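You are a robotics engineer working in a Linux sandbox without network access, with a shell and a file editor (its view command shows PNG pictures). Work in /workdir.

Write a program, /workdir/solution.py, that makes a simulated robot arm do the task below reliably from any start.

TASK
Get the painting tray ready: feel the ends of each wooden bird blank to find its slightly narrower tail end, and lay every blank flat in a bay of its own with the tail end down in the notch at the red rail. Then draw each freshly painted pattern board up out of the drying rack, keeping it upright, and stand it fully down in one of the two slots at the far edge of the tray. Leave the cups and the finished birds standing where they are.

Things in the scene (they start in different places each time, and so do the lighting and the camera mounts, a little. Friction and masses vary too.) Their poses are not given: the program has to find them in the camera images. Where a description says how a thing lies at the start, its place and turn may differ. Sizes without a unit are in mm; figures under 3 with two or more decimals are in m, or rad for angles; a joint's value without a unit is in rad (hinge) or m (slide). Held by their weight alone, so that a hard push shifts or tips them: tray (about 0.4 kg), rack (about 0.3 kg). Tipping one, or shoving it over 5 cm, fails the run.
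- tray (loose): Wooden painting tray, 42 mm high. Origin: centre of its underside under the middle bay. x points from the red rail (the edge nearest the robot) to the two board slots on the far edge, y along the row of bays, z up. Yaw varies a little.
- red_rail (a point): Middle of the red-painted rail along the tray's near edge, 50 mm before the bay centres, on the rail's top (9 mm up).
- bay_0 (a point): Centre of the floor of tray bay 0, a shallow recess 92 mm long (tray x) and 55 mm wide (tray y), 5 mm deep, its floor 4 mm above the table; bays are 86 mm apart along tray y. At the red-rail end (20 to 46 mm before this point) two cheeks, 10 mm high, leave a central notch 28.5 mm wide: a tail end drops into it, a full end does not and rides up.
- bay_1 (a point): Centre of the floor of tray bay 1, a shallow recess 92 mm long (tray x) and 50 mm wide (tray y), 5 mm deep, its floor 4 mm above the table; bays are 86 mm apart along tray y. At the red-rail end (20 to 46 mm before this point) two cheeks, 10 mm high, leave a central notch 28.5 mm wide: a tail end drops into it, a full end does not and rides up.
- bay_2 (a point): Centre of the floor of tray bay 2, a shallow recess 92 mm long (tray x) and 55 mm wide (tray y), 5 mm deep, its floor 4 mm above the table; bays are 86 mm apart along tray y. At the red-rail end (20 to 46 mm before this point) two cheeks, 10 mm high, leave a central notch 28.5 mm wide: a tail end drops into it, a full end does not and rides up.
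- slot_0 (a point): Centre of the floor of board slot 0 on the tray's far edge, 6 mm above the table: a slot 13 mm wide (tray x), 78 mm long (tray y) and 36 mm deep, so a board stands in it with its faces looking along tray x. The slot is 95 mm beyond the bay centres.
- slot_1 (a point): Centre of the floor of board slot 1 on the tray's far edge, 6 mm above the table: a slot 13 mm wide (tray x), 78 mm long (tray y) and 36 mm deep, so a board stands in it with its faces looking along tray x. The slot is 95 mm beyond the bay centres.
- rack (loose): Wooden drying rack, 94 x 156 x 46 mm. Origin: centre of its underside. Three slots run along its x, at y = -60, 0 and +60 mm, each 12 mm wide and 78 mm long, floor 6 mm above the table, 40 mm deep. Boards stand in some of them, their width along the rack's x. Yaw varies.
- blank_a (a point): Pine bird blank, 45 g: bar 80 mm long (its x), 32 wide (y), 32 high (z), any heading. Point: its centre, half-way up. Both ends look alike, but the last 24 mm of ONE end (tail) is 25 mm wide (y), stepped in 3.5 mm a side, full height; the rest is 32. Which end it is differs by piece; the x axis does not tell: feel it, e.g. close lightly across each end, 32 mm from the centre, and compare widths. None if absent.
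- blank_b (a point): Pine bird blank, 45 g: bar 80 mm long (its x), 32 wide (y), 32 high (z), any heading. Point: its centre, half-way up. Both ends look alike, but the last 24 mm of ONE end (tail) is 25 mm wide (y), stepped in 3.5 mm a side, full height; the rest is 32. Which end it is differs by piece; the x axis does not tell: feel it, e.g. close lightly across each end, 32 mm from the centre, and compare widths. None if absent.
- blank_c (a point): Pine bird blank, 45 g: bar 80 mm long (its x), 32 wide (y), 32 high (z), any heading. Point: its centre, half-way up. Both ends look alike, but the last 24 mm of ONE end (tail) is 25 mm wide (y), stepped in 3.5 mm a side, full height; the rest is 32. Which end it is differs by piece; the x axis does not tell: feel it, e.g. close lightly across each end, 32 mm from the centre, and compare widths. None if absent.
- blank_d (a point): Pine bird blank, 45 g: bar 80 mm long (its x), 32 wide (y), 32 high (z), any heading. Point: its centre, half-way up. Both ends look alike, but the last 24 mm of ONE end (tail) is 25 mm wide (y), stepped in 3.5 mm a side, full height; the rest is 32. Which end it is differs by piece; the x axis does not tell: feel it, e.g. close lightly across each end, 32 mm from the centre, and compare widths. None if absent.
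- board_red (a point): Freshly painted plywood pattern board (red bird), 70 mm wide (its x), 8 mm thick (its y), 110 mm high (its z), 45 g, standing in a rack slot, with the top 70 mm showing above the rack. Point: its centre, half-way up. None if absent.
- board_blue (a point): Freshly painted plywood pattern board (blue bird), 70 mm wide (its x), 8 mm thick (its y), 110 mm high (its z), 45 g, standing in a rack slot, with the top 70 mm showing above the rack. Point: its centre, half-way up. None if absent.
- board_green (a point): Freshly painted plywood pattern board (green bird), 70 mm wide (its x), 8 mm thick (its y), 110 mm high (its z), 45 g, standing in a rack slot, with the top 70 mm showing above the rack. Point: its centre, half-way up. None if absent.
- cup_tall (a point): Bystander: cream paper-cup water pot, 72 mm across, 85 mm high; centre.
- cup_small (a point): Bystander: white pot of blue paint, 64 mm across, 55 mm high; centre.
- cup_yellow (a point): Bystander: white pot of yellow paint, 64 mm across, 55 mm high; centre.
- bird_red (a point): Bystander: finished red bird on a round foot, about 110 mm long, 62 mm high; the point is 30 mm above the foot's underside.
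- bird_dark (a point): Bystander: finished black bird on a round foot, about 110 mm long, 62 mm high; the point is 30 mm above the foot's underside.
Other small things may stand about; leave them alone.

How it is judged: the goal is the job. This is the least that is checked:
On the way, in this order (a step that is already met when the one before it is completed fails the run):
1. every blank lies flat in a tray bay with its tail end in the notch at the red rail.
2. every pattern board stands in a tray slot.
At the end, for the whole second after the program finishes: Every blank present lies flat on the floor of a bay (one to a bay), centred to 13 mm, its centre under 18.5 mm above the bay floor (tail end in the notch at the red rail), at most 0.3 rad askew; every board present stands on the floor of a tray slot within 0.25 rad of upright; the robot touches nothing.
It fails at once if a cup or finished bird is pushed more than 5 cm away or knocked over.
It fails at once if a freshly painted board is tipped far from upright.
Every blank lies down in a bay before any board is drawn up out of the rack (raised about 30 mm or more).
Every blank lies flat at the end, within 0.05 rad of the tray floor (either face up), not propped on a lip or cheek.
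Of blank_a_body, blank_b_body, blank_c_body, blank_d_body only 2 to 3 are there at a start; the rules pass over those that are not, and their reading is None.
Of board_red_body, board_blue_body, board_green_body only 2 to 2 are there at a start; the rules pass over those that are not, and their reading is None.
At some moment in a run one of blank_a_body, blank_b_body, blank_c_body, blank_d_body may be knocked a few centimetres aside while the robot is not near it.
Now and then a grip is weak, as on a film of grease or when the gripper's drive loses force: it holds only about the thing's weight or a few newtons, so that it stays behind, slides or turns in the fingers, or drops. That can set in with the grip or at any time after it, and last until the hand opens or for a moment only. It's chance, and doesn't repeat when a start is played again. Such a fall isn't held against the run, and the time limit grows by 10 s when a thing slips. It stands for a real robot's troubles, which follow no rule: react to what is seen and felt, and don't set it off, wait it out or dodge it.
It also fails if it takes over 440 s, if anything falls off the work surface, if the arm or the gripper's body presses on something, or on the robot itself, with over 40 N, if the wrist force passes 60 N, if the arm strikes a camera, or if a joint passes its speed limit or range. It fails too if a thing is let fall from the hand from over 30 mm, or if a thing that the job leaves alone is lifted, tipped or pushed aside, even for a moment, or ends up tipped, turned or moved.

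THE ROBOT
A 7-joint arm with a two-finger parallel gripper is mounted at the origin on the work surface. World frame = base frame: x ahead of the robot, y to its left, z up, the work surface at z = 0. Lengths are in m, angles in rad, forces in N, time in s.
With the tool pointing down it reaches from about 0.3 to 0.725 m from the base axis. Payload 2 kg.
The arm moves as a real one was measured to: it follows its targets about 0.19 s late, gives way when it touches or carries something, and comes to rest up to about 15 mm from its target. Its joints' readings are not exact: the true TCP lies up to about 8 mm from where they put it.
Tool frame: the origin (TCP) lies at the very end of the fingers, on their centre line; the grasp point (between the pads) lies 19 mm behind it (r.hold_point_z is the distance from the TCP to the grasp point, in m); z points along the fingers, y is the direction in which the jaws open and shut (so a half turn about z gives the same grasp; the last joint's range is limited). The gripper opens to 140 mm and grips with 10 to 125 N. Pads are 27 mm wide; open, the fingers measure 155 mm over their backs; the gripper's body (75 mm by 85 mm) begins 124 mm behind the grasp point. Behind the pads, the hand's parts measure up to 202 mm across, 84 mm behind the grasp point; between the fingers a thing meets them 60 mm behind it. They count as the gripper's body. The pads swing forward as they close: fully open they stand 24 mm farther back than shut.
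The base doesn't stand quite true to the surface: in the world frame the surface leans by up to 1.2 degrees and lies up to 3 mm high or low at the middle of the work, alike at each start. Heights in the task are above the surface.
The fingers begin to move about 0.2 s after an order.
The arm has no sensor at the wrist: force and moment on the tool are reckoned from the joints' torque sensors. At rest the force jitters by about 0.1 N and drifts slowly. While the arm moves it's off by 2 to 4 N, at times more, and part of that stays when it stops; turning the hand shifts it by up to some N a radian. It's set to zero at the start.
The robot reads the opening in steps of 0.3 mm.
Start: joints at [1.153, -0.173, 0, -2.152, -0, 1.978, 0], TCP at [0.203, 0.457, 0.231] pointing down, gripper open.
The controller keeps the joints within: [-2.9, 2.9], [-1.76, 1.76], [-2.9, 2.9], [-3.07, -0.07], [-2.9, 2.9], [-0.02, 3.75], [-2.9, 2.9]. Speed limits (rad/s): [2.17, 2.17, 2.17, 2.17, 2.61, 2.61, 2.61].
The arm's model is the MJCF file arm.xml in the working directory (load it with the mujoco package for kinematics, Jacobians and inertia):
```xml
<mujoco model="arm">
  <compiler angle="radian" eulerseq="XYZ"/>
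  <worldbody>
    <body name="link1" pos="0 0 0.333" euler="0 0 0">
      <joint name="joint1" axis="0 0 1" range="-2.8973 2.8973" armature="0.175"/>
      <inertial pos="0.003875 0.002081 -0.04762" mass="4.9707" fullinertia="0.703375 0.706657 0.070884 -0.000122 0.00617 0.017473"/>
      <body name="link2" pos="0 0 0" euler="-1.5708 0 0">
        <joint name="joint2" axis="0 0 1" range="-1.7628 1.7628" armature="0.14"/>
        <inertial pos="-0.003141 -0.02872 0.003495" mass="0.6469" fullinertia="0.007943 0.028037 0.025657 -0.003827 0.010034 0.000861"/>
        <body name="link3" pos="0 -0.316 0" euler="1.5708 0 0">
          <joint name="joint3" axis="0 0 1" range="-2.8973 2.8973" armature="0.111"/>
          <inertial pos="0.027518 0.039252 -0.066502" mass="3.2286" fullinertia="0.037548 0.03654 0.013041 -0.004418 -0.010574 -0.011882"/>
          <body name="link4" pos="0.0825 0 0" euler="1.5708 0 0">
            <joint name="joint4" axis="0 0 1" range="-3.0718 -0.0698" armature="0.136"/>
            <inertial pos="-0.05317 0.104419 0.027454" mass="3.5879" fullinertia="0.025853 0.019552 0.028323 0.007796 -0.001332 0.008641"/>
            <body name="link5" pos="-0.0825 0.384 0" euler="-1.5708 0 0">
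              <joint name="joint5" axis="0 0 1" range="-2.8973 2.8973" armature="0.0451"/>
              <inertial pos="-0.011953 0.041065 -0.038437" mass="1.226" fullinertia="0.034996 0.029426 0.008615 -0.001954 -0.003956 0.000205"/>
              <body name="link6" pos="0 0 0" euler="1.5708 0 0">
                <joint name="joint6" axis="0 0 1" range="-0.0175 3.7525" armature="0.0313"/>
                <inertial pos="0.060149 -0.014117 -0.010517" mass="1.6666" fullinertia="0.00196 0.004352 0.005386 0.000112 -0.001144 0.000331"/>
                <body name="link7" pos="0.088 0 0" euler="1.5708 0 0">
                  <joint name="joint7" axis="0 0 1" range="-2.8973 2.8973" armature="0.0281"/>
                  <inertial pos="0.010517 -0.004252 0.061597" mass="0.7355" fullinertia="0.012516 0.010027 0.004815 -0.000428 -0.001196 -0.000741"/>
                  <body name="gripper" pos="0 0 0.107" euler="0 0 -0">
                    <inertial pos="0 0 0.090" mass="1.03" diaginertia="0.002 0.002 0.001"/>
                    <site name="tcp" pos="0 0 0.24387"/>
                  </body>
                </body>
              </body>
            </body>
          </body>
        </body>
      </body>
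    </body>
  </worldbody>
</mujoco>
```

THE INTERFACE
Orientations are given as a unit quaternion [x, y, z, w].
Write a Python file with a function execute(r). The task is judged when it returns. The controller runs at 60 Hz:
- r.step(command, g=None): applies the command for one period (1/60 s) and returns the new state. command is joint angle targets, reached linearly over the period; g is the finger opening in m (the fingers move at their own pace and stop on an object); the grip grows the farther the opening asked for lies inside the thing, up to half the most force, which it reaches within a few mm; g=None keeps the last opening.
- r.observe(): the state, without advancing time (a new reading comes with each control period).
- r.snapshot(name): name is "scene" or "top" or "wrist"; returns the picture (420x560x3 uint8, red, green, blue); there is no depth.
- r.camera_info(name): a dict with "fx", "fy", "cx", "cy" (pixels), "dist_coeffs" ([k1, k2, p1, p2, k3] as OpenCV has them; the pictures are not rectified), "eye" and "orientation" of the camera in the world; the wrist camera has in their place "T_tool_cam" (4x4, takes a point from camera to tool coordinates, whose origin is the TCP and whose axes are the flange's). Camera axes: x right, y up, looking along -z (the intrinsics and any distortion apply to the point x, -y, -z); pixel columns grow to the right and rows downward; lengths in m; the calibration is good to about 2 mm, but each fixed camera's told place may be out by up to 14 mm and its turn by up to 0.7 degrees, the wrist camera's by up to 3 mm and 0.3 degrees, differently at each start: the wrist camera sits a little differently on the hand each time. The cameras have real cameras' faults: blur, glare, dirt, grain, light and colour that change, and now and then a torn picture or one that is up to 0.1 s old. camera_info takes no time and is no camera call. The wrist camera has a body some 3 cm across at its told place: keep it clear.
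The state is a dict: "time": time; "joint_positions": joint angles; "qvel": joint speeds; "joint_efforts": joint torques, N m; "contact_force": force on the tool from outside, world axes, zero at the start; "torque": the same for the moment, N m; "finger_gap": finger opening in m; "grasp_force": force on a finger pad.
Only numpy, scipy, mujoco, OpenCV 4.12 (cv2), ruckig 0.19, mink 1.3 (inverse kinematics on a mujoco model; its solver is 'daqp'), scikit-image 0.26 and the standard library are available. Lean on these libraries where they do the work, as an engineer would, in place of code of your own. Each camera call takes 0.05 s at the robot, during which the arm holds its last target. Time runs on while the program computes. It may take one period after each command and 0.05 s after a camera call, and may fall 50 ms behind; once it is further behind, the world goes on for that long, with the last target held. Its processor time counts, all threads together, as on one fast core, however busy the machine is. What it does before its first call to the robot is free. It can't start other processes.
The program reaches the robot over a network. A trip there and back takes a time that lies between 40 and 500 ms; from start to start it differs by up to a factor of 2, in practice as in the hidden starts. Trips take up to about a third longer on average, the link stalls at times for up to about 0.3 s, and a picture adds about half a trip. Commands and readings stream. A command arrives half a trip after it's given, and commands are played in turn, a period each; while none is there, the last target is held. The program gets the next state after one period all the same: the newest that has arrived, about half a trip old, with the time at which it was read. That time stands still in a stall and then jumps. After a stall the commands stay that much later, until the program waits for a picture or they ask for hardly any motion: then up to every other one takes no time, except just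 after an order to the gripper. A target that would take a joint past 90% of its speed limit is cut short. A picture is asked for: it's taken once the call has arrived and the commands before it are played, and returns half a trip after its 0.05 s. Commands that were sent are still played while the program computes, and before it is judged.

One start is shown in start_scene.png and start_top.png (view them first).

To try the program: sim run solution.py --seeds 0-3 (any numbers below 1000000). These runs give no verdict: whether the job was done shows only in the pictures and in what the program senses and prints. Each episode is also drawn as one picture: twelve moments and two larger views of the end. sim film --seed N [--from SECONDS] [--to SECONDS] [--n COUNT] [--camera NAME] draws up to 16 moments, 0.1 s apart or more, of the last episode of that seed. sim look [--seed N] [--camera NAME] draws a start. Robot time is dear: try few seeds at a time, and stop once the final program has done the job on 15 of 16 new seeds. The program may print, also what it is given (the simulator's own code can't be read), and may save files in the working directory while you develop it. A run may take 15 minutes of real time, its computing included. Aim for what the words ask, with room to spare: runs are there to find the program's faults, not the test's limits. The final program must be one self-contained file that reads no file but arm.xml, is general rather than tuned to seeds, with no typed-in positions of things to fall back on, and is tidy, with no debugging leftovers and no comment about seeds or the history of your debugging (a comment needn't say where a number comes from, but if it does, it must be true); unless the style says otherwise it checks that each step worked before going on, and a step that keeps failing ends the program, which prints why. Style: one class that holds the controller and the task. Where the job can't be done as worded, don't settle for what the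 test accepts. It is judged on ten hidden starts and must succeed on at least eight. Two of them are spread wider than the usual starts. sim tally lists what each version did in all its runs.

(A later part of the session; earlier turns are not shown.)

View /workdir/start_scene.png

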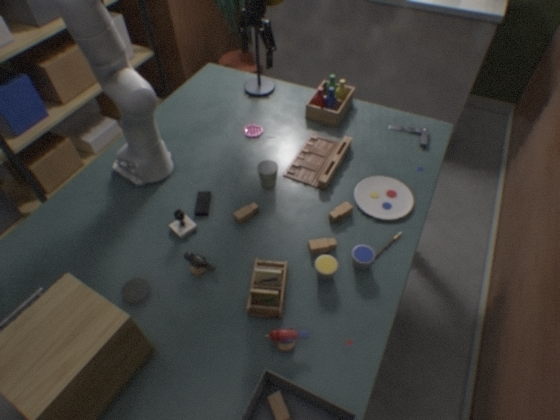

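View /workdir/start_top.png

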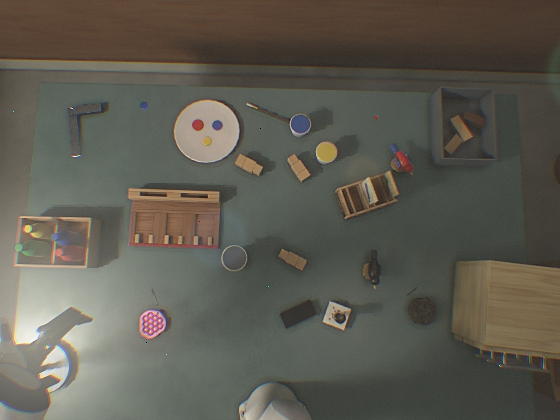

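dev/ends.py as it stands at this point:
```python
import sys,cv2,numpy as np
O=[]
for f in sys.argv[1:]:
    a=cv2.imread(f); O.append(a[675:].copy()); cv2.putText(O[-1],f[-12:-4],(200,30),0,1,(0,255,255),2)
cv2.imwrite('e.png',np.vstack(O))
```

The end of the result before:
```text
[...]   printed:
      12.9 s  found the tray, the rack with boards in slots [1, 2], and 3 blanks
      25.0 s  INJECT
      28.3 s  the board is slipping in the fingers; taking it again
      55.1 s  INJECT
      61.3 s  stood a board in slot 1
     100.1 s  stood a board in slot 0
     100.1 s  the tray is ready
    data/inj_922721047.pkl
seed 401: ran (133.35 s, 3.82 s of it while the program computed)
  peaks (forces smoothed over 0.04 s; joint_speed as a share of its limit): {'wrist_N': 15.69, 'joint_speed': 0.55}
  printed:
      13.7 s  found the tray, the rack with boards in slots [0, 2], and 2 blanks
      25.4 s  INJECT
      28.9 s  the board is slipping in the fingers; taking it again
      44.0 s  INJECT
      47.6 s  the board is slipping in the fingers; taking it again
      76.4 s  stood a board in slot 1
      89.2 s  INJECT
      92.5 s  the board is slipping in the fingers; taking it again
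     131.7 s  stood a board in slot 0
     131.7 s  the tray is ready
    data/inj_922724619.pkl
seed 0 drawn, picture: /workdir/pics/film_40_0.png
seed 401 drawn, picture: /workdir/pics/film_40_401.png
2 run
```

```bash
cd /workdir && md5sum solution.py; sim run solution.py --seeds 500-503 | tee dev/f3.txt; python dev/ends.py pics/film_40_0.png pics/film_40_401.png; cp e.png e0.png; python dev/ends.py $(grep -o '/workdir/pics/.*png' dev/f3.txt)
```

View /workdir/e0.png

View /workdir/e.png

```text
2a9cb64a092068aad943d4638004e856  solution.py
seed 500: ran (186.07 s, 6.17 s of it while the program computed)
  peaks (forces smoothed over 0.04 s; joint_speed as a share of its limit): {'wrist_N': 4.95, 'joint_speed': 0.54}
  printed:
      12.3 s  found the tray, the rack with boards in slots [0, 1], and 2 blanks
      30.2 s  the ends feel 24.9 and 32.0 mm wide
      56.1 s  laid a blank in bay 2
      72.9 s  the ends feel 24.9 and 32.0 mm wide
      91.8 s  laid a blank in bay 1
     136.0 s  stood a board in slot 1
     175.7 s  stood a board in slot 0
     184.0 s  the tray is ready
seed 501: ran (258.17 s, 10.06 s of it while the program computed)
  peaks (forces smoothed over 0.04 s; joint_speed as a share of its limit): {'wrist_N': 7.82, 'joint_speed': 0.54}
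  printed:
      12.6 s  found the tray, the rack with boards in slots [1, 2], and 3 blanks
      32.6 s  the ends feel 24.9 and 32.0 mm wide
      52.4 s  laid a blank in bay 2
      70.8 s  the ends feel 24.9 and 32.0 mm wide
      87.3 s  laid a blank in bay 1
     100.4 s  this blank cannot be felt where it lies; moving it into the open
     141.4 s  the ends feel 24.9 and 32.0 mm wide
     162.7 s  laid a blank in bay 0
     208.3 s  stood a board in slot 1
     247.2 s  stood a board in slot 0
     255.8 s  the tray is ready
seed 502: ran (261.3 s, 8.97 s of it while the program computed)
  peaks (forces smoothed over 0.04 s; joint_speed as a share of its limit): {'wrist_N': 6.5, 'joint_speed': 0.54}
  printed:
      13.6 s  found the tray, the rack with boards in slots [0, 2], and 3 blanks
      32.2 s  the ends feel 32.1 and 24.9 mm wide
      52.4 s  laid a blank in bay 2
      60.3 s  this blank cannot be felt where it lies; moving it into the open
      93.8 s  the ends feel 24.9 and 32.0 mm wide
     117.3 s  laid a blank in bay 1
     134.5 s  the ends feel 24.9 and 32.0 mm wide
     151.0 s  laid a blank in bay 0
     176.6 s  the board is slipping in the fingers; taking it again
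     209.7 s  stood a board in slot 1
     250.1 s  stood a board in slot 0
     259.1 s  the tray is ready
seed 503: ran (215.32 s, 8.66 s of it while the program computed)
  peaks (forces smoothed over 0.04 s; joint_speed as a share of its limit): {'wrist_N': 6.53, 'joint_speed': 0.54}
  printed:
      12.3 s  found the tray, the rack with boards in slots [0, 1], and 3 blanks
      31.7 s  the ends feel 24.9 and 32.0 mm wide
      48.0 s  laid a blank in bay 2
      66.1 s  the ends feel 24.9 and 32.0 mm wide
      80.5 s  laid a blank in bay 1
     106.2 s  the ends feel 24.9 and 32.0 mm wide
     124.5 s  laid a blank in bay 0
     168.1 s  stood a board in slot 1
     204.5 s  stood a board in slot 0
     212.9 s  the tray is ready
seed 500 drawn, picture: /workdir/pics/film_44_500.png
seed 501 drawn, picture: /workdir/pics/film_44_501.png
seed 502 drawn, picture: /workdir/pics/film_44_502.png
seed 503 drawn, picture: /workdir/pics/film_44_503.png
4 run
```

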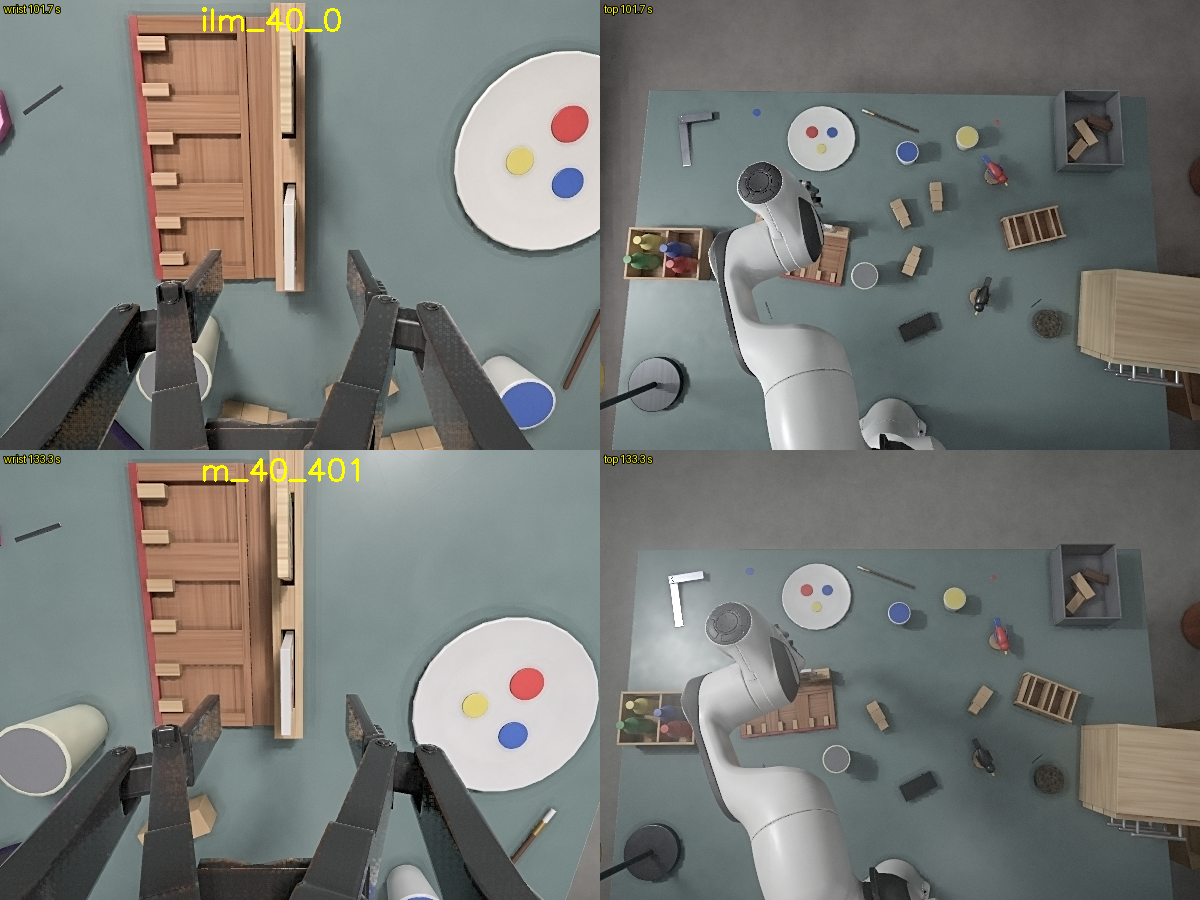

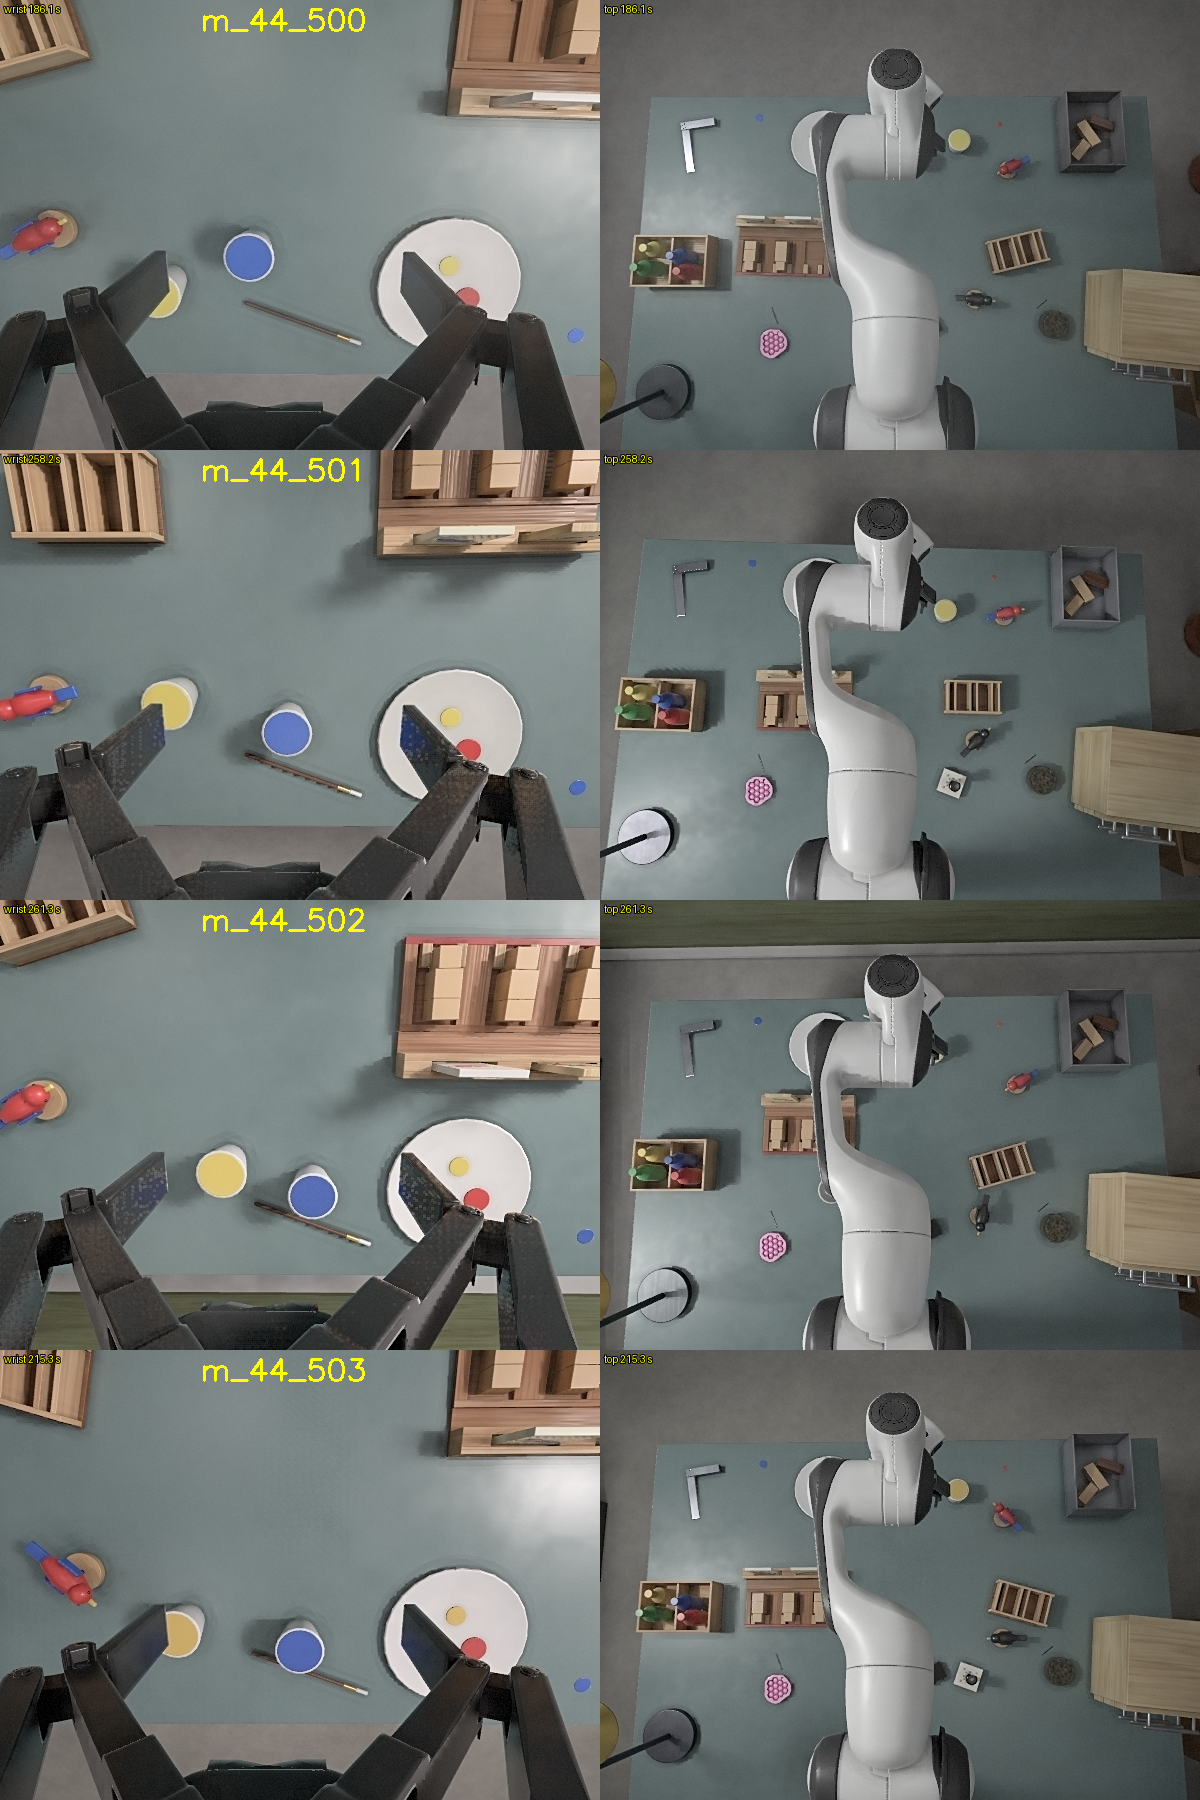

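```bash
cd /workdir && sim film --seed 502 --from 170 --to 192 --n 16 --camera wrist; cp $(ls -t pics/part_*502.png | head -1) e0.png; sim run solution.py --seeds 504-507 | tee dev/f4.txt; python dev/ends.py $(grep -o '/workdir/pics/.*png' dev/f4.txt)
```

View /workdir/e0.png

View /workdir/e.png

```text
picture: /workdir/pics/part_4_502.png
seed 504: ran (215.48 s, 7.24 s of it while the program computed)
  peaks (forces smoothed over 0.04 s; joint_speed as a share of its limit): {'wrist_N': 6.24, 'joint_speed': 0.53}
  printed:
      14.0 s  found the tray, the rack with boards in slots [0, 1], and 2 blanks
      34.1 s  the ends feel 24.9 and 32.0 mm wide
      53.5 s  laid a blank in bay 2
      77.5 s  the ends feel 24.9 and 32.0 mm wide
      93.1 s  laid a blank in bay 1
     121.4 s  the board is slipping in the fingers; taking it again
     156.3 s  stood a board in slot 1
     203.3 s  stood a board in slot 0
     213.1 s  the tray is ready
seed 505: ran (167.07 s, 5.96 s of it while the program computed)
  peaks (forces smoothed over 0.04 s; joint_speed as a share of its limit): {'wrist_N': 7.02, 'joint_speed': 0.58}
  printed:
      13.0 s  found the tray, the rack with boards in slots [1, 2], and 2 blanks
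      31.2 s  the ends feel 24.9 and 32.0 mm wide
      50.0 s  laid a blank in bay 2
      68.6 s  the ends feel 24.9 and 32.0 mm wide
      82.9 s  laid a blank in bay 1
     123.1 s  stood a board in slot 1
     156.3 s  stood a board in slot 0
     164.9 s  the tray is ready
seed 506: ran (203.73 s, 8.02 s of it while the program computed)
  peaks (forces smoothed over 0.04 s; joint_speed as a share of its limit): {'wrist_N': 6.28, 'joint_speed': 0.56}
  printed:
      13.5 s  found the tray, the rack with boards in slots [1, 2], and 2 blanks
      33.0 s  the ends feel 24.9 and 32.0 mm wide
      60.4 s  laid a blank in bay 2
      79.9 s  the ends feel 24.8 and 32.0 mm wide
      95.3 s  laid a blank in bay 1
     149.2 s  stood a board in slot 1
     192.4 s  stood a board in slot 0
     201.4 s  the tray is ready
seed 507: ran (208.97 s, 7.95 s of it while the program computed)
  peaks (forces smoothed over 0.04 s; joint_speed as a share of its limit): {'wrist_N': 7.09, 'joint_speed': 0.54}
  printed:
      13.2 s  found the tray, the rack with boards in slots [0, 1], and 3 blanks
      34.0 s  the ends feel 24.9 and 32.0 mm wide
      51.7 s  laid a blank in bay 2
      71.1 s  the ends feel 24.9 and 32.0 mm wide
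      84.6 s  laid a blank in bay 1
     101.7 s  the ends feel 24.9 and 32.0 mm wide
     116.1 s  laid a blank in bay 0
     159.7 s  stood a board in slot 1
     197.9 s  stood a board in slot 0
     206.8 s  the tray is ready
seed 504 drawn, picture: /workdir/pics/film_48_504.png
seed 505 drawn, picture: /workdir/pics/film_48_505.png
seed 506 drawn, picture: /workdir/pics/film_48_506.png
seed 507 drawn, picture: /workdir/pics/film_48_507.png
4 run
```

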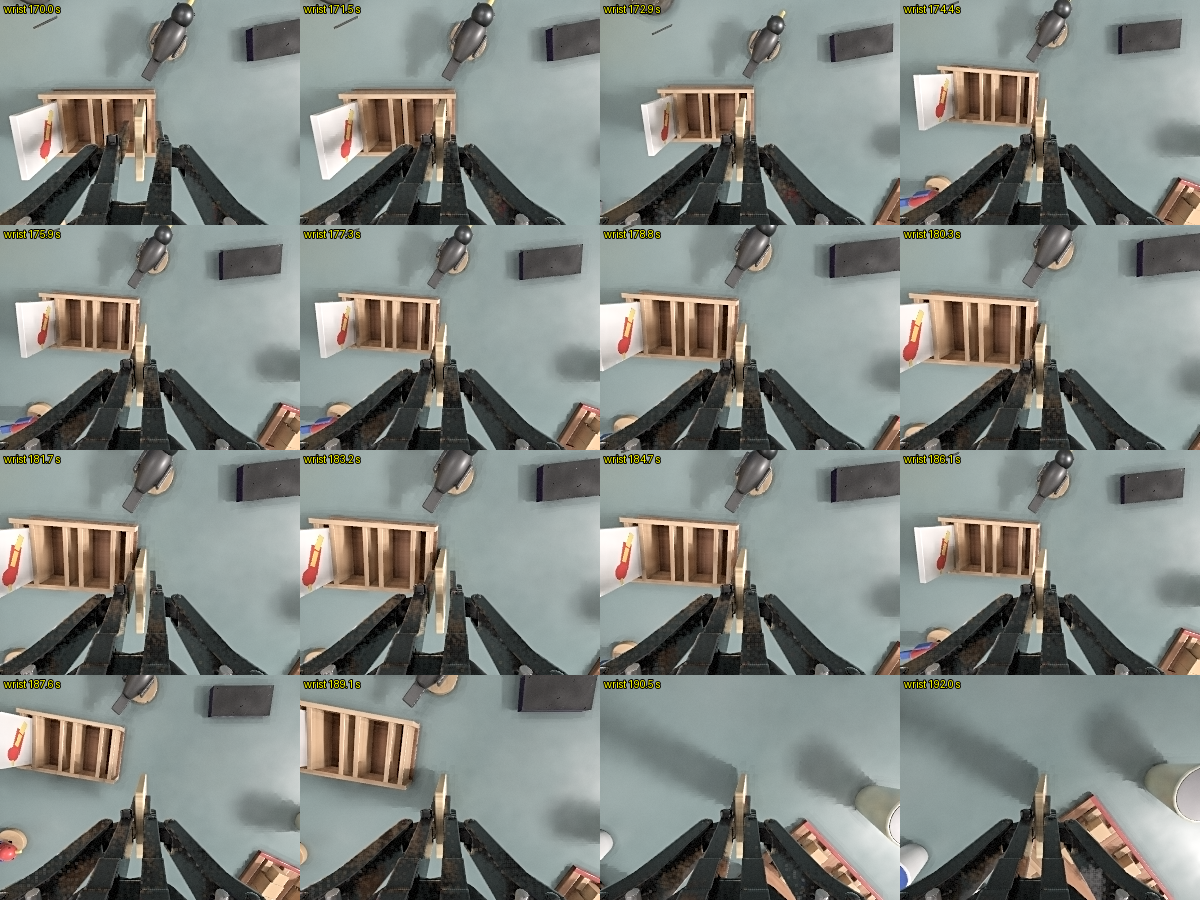

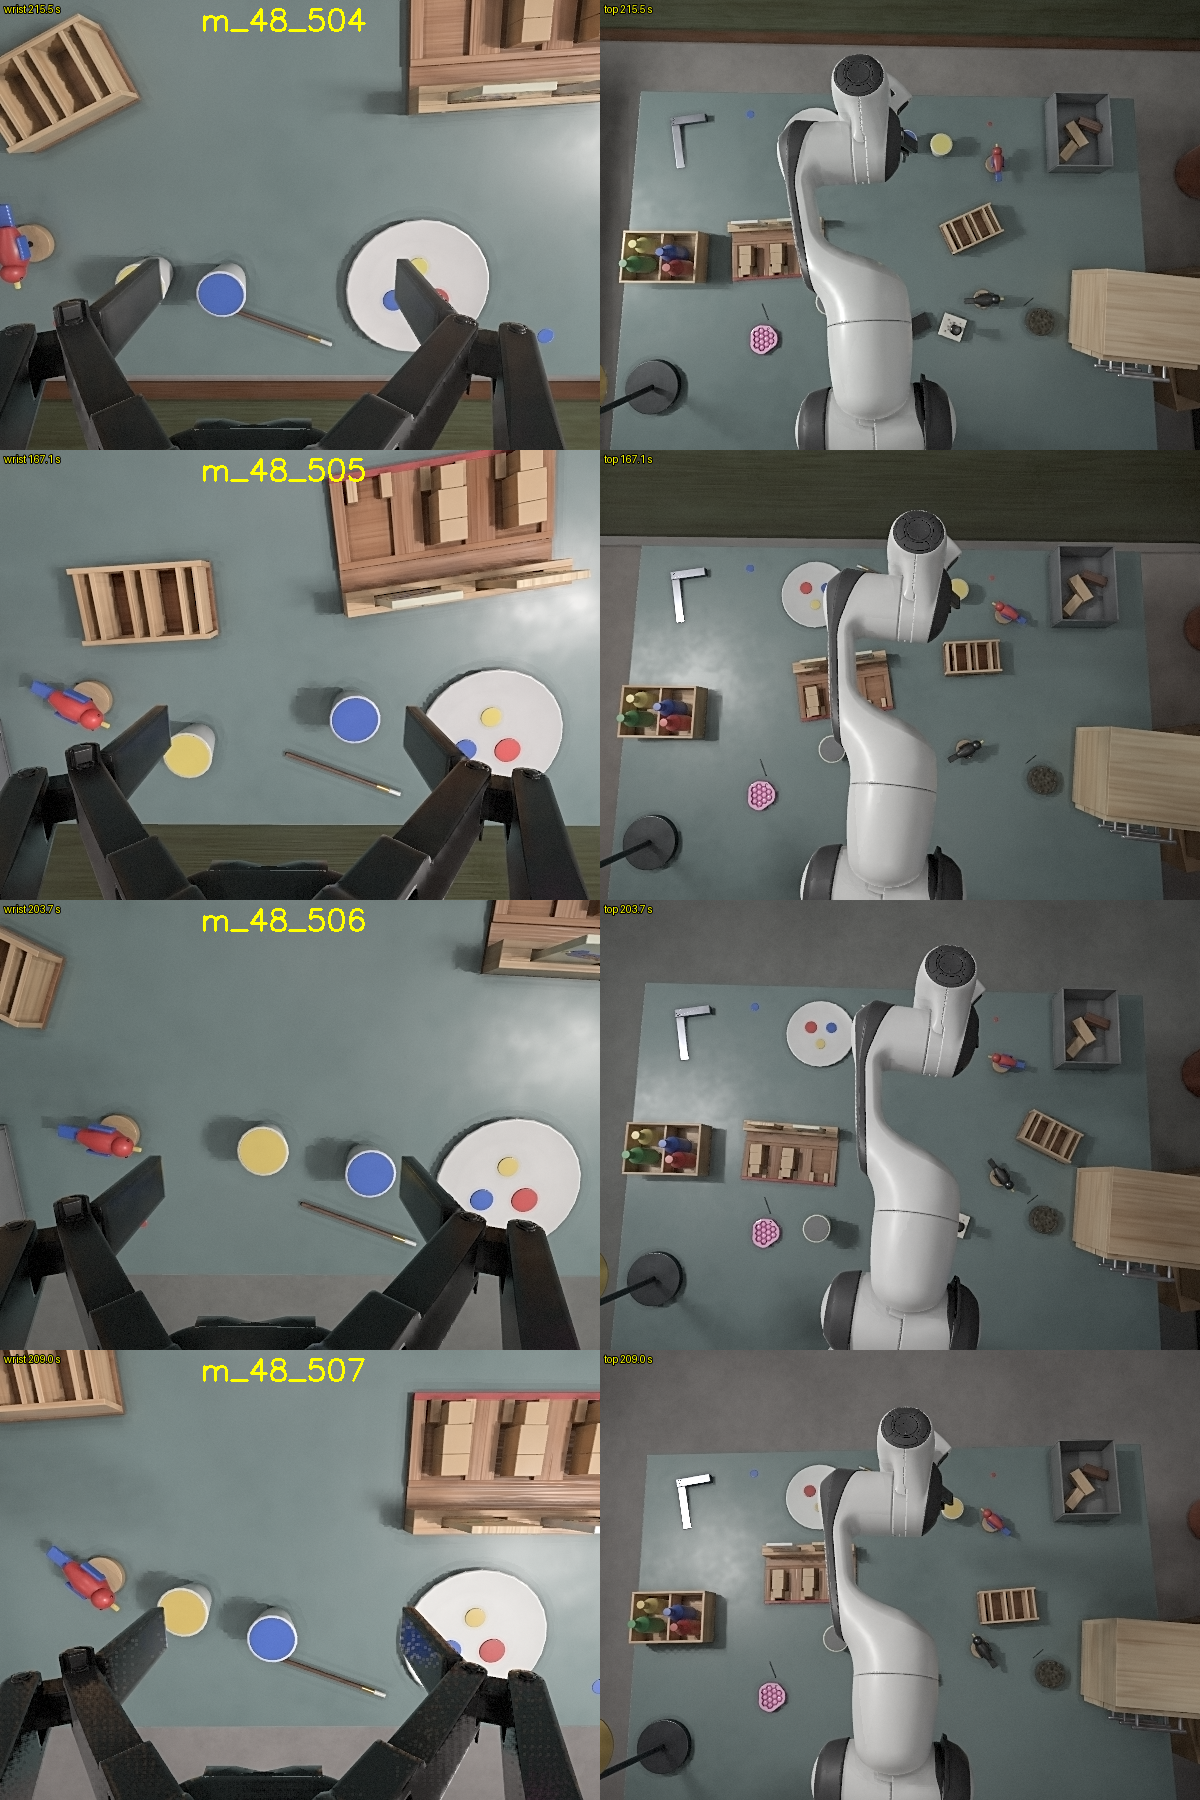

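```bash
cd /workdir && sim film --seed 504 --from 116 --to 138 --n 16 --camera wrist; cp $(ls -t pics/part_*504.png | head -1) e0.png; sim run solution.py --seeds 508-511 | tee dev/f5.txt; python dev/ends.py $(grep -o '/workdir/pics/.*png' dev/f5.txt)
```

View /workdir/e0.png

View /workdir/e.png

```text
picture: /workdir/pics/part_5_504.png
seed 508: ran (263.49 s, 9.15 s of it while the program computed)
  peaks (forces smoothed over 0.04 s; joint_speed as a share of its limit): {'wrist_N': 8.88, 'joint_speed': 0.57}
  printed:
      13.4 s  found the tray, the rack with boards in slots [0, 1], and 3 blanks
      34.3 s  the ends feel 24.9 and 32.0 mm wide
      52.8 s  laid a blank in bay 2
      73.2 s  the ends feel 24.9 and 32.0 mm wide
      91.0 s  laid a blank in bay 1
      95.3 s  this blank cannot be felt where it lies; moving it into the open
     135.7 s  the ends feel 24.9 and 32.0 mm wide
     153.1 s  laid a blank in bay 0
     201.8 s  stood a board in slot 1
     217.2 s  the board is slipping in the fingers; taking it again
     251.9 s  stood a board in slot 0
     261.3 s  the tray is ready
seed 509: ran (249.47 s, 8.68 s of it while the program computed)
  peaks (forces smoothed over 0.04 s; joint_speed as a share of its limit): {'wrist_N': 7.44, 'joint_speed': 0.55}
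  printed:
      13.7 s  found the tray, the rack with boards in slots [1, 2], and 3 blanks
      34.8 s  the ends feel 24.9 and 32.0 mm wide
      53.3 s  laid a blank in bay 2
      71.8 s  the ends feel 24.9 and 32.0 mm wide
      87.3 s  laid a blank in bay 1
     100.7 s  this blank cannot be felt where it lies; moving it into the open
     137.2 s  the ends feel 24.9 and 32.0 mm wide
     155.0 s  laid a blank in bay 0
     200.1 s  stood a board in slot 1
     238.1 s  stood a board in slot 0
     247.4 s  the tray is ready
seed 510: ran (171.01 s, 6.52 s of it while the program computed)
  peaks (forces smoothed over 0.04 s; joint_speed as a share of its limit): {'wrist_N': 8.81, 'joint_speed': 0.56}
  printed:
      12.3 s  found the tray, the rack with boards in slots [0, 1], and 2 blanks
      29.6 s  the ends feel 24.9 and 32.0 mm wide
      44.6 s  laid a blank in bay 2
      63.6 s  the ends feel 24.9 and 32.0 mm wide
      80.0 s  laid a blank in bay 1
     123.4 s  stood a board in slot 1
     160.8 s  stood a board in slot 0
     169.0 s  the tray is ready
seed 511: ran (237.34 s, 8.91 s of it while the program computed)
  peaks (forces smoothed over 0.04 s; joint_speed as a share of its limit): {'wrist_N': 7.6, 'joint_speed': 0.54}
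  printed:
      12.5 s  found the tray, the rack with boards in slots [0, 1], and 3 blanks
      31.6 s  the ends feel 24.9 and 32.0 mm wide
      49.5 s  laid a blank in bay 2
      66.5 s  the ends feel 24.9 and 32.0 mm wide
      80.9 s  laid a blank in bay 1
      85.9 s  this blank cannot be felt where it lies; moving it into the open
     124.6 s  the ends feel 24.9 and 32.0 mm wide
     142.2 s  laid a blank in bay 0
     188.2 s  stood a board in slot 1
     226.3 s  stood a board in slot 0
     235.1 s  the tray is ready
seed 508 drawn, picture: /workdir/pics/film_52_508.png
seed 509 drawn, picture: /workdir/pics/film_52_509.png
seed 510 drawn, picture: /workdir/pics/film_52_510.png
seed 511 drawn, picture: /workdir/pics/film_52_511.png
4 run
```

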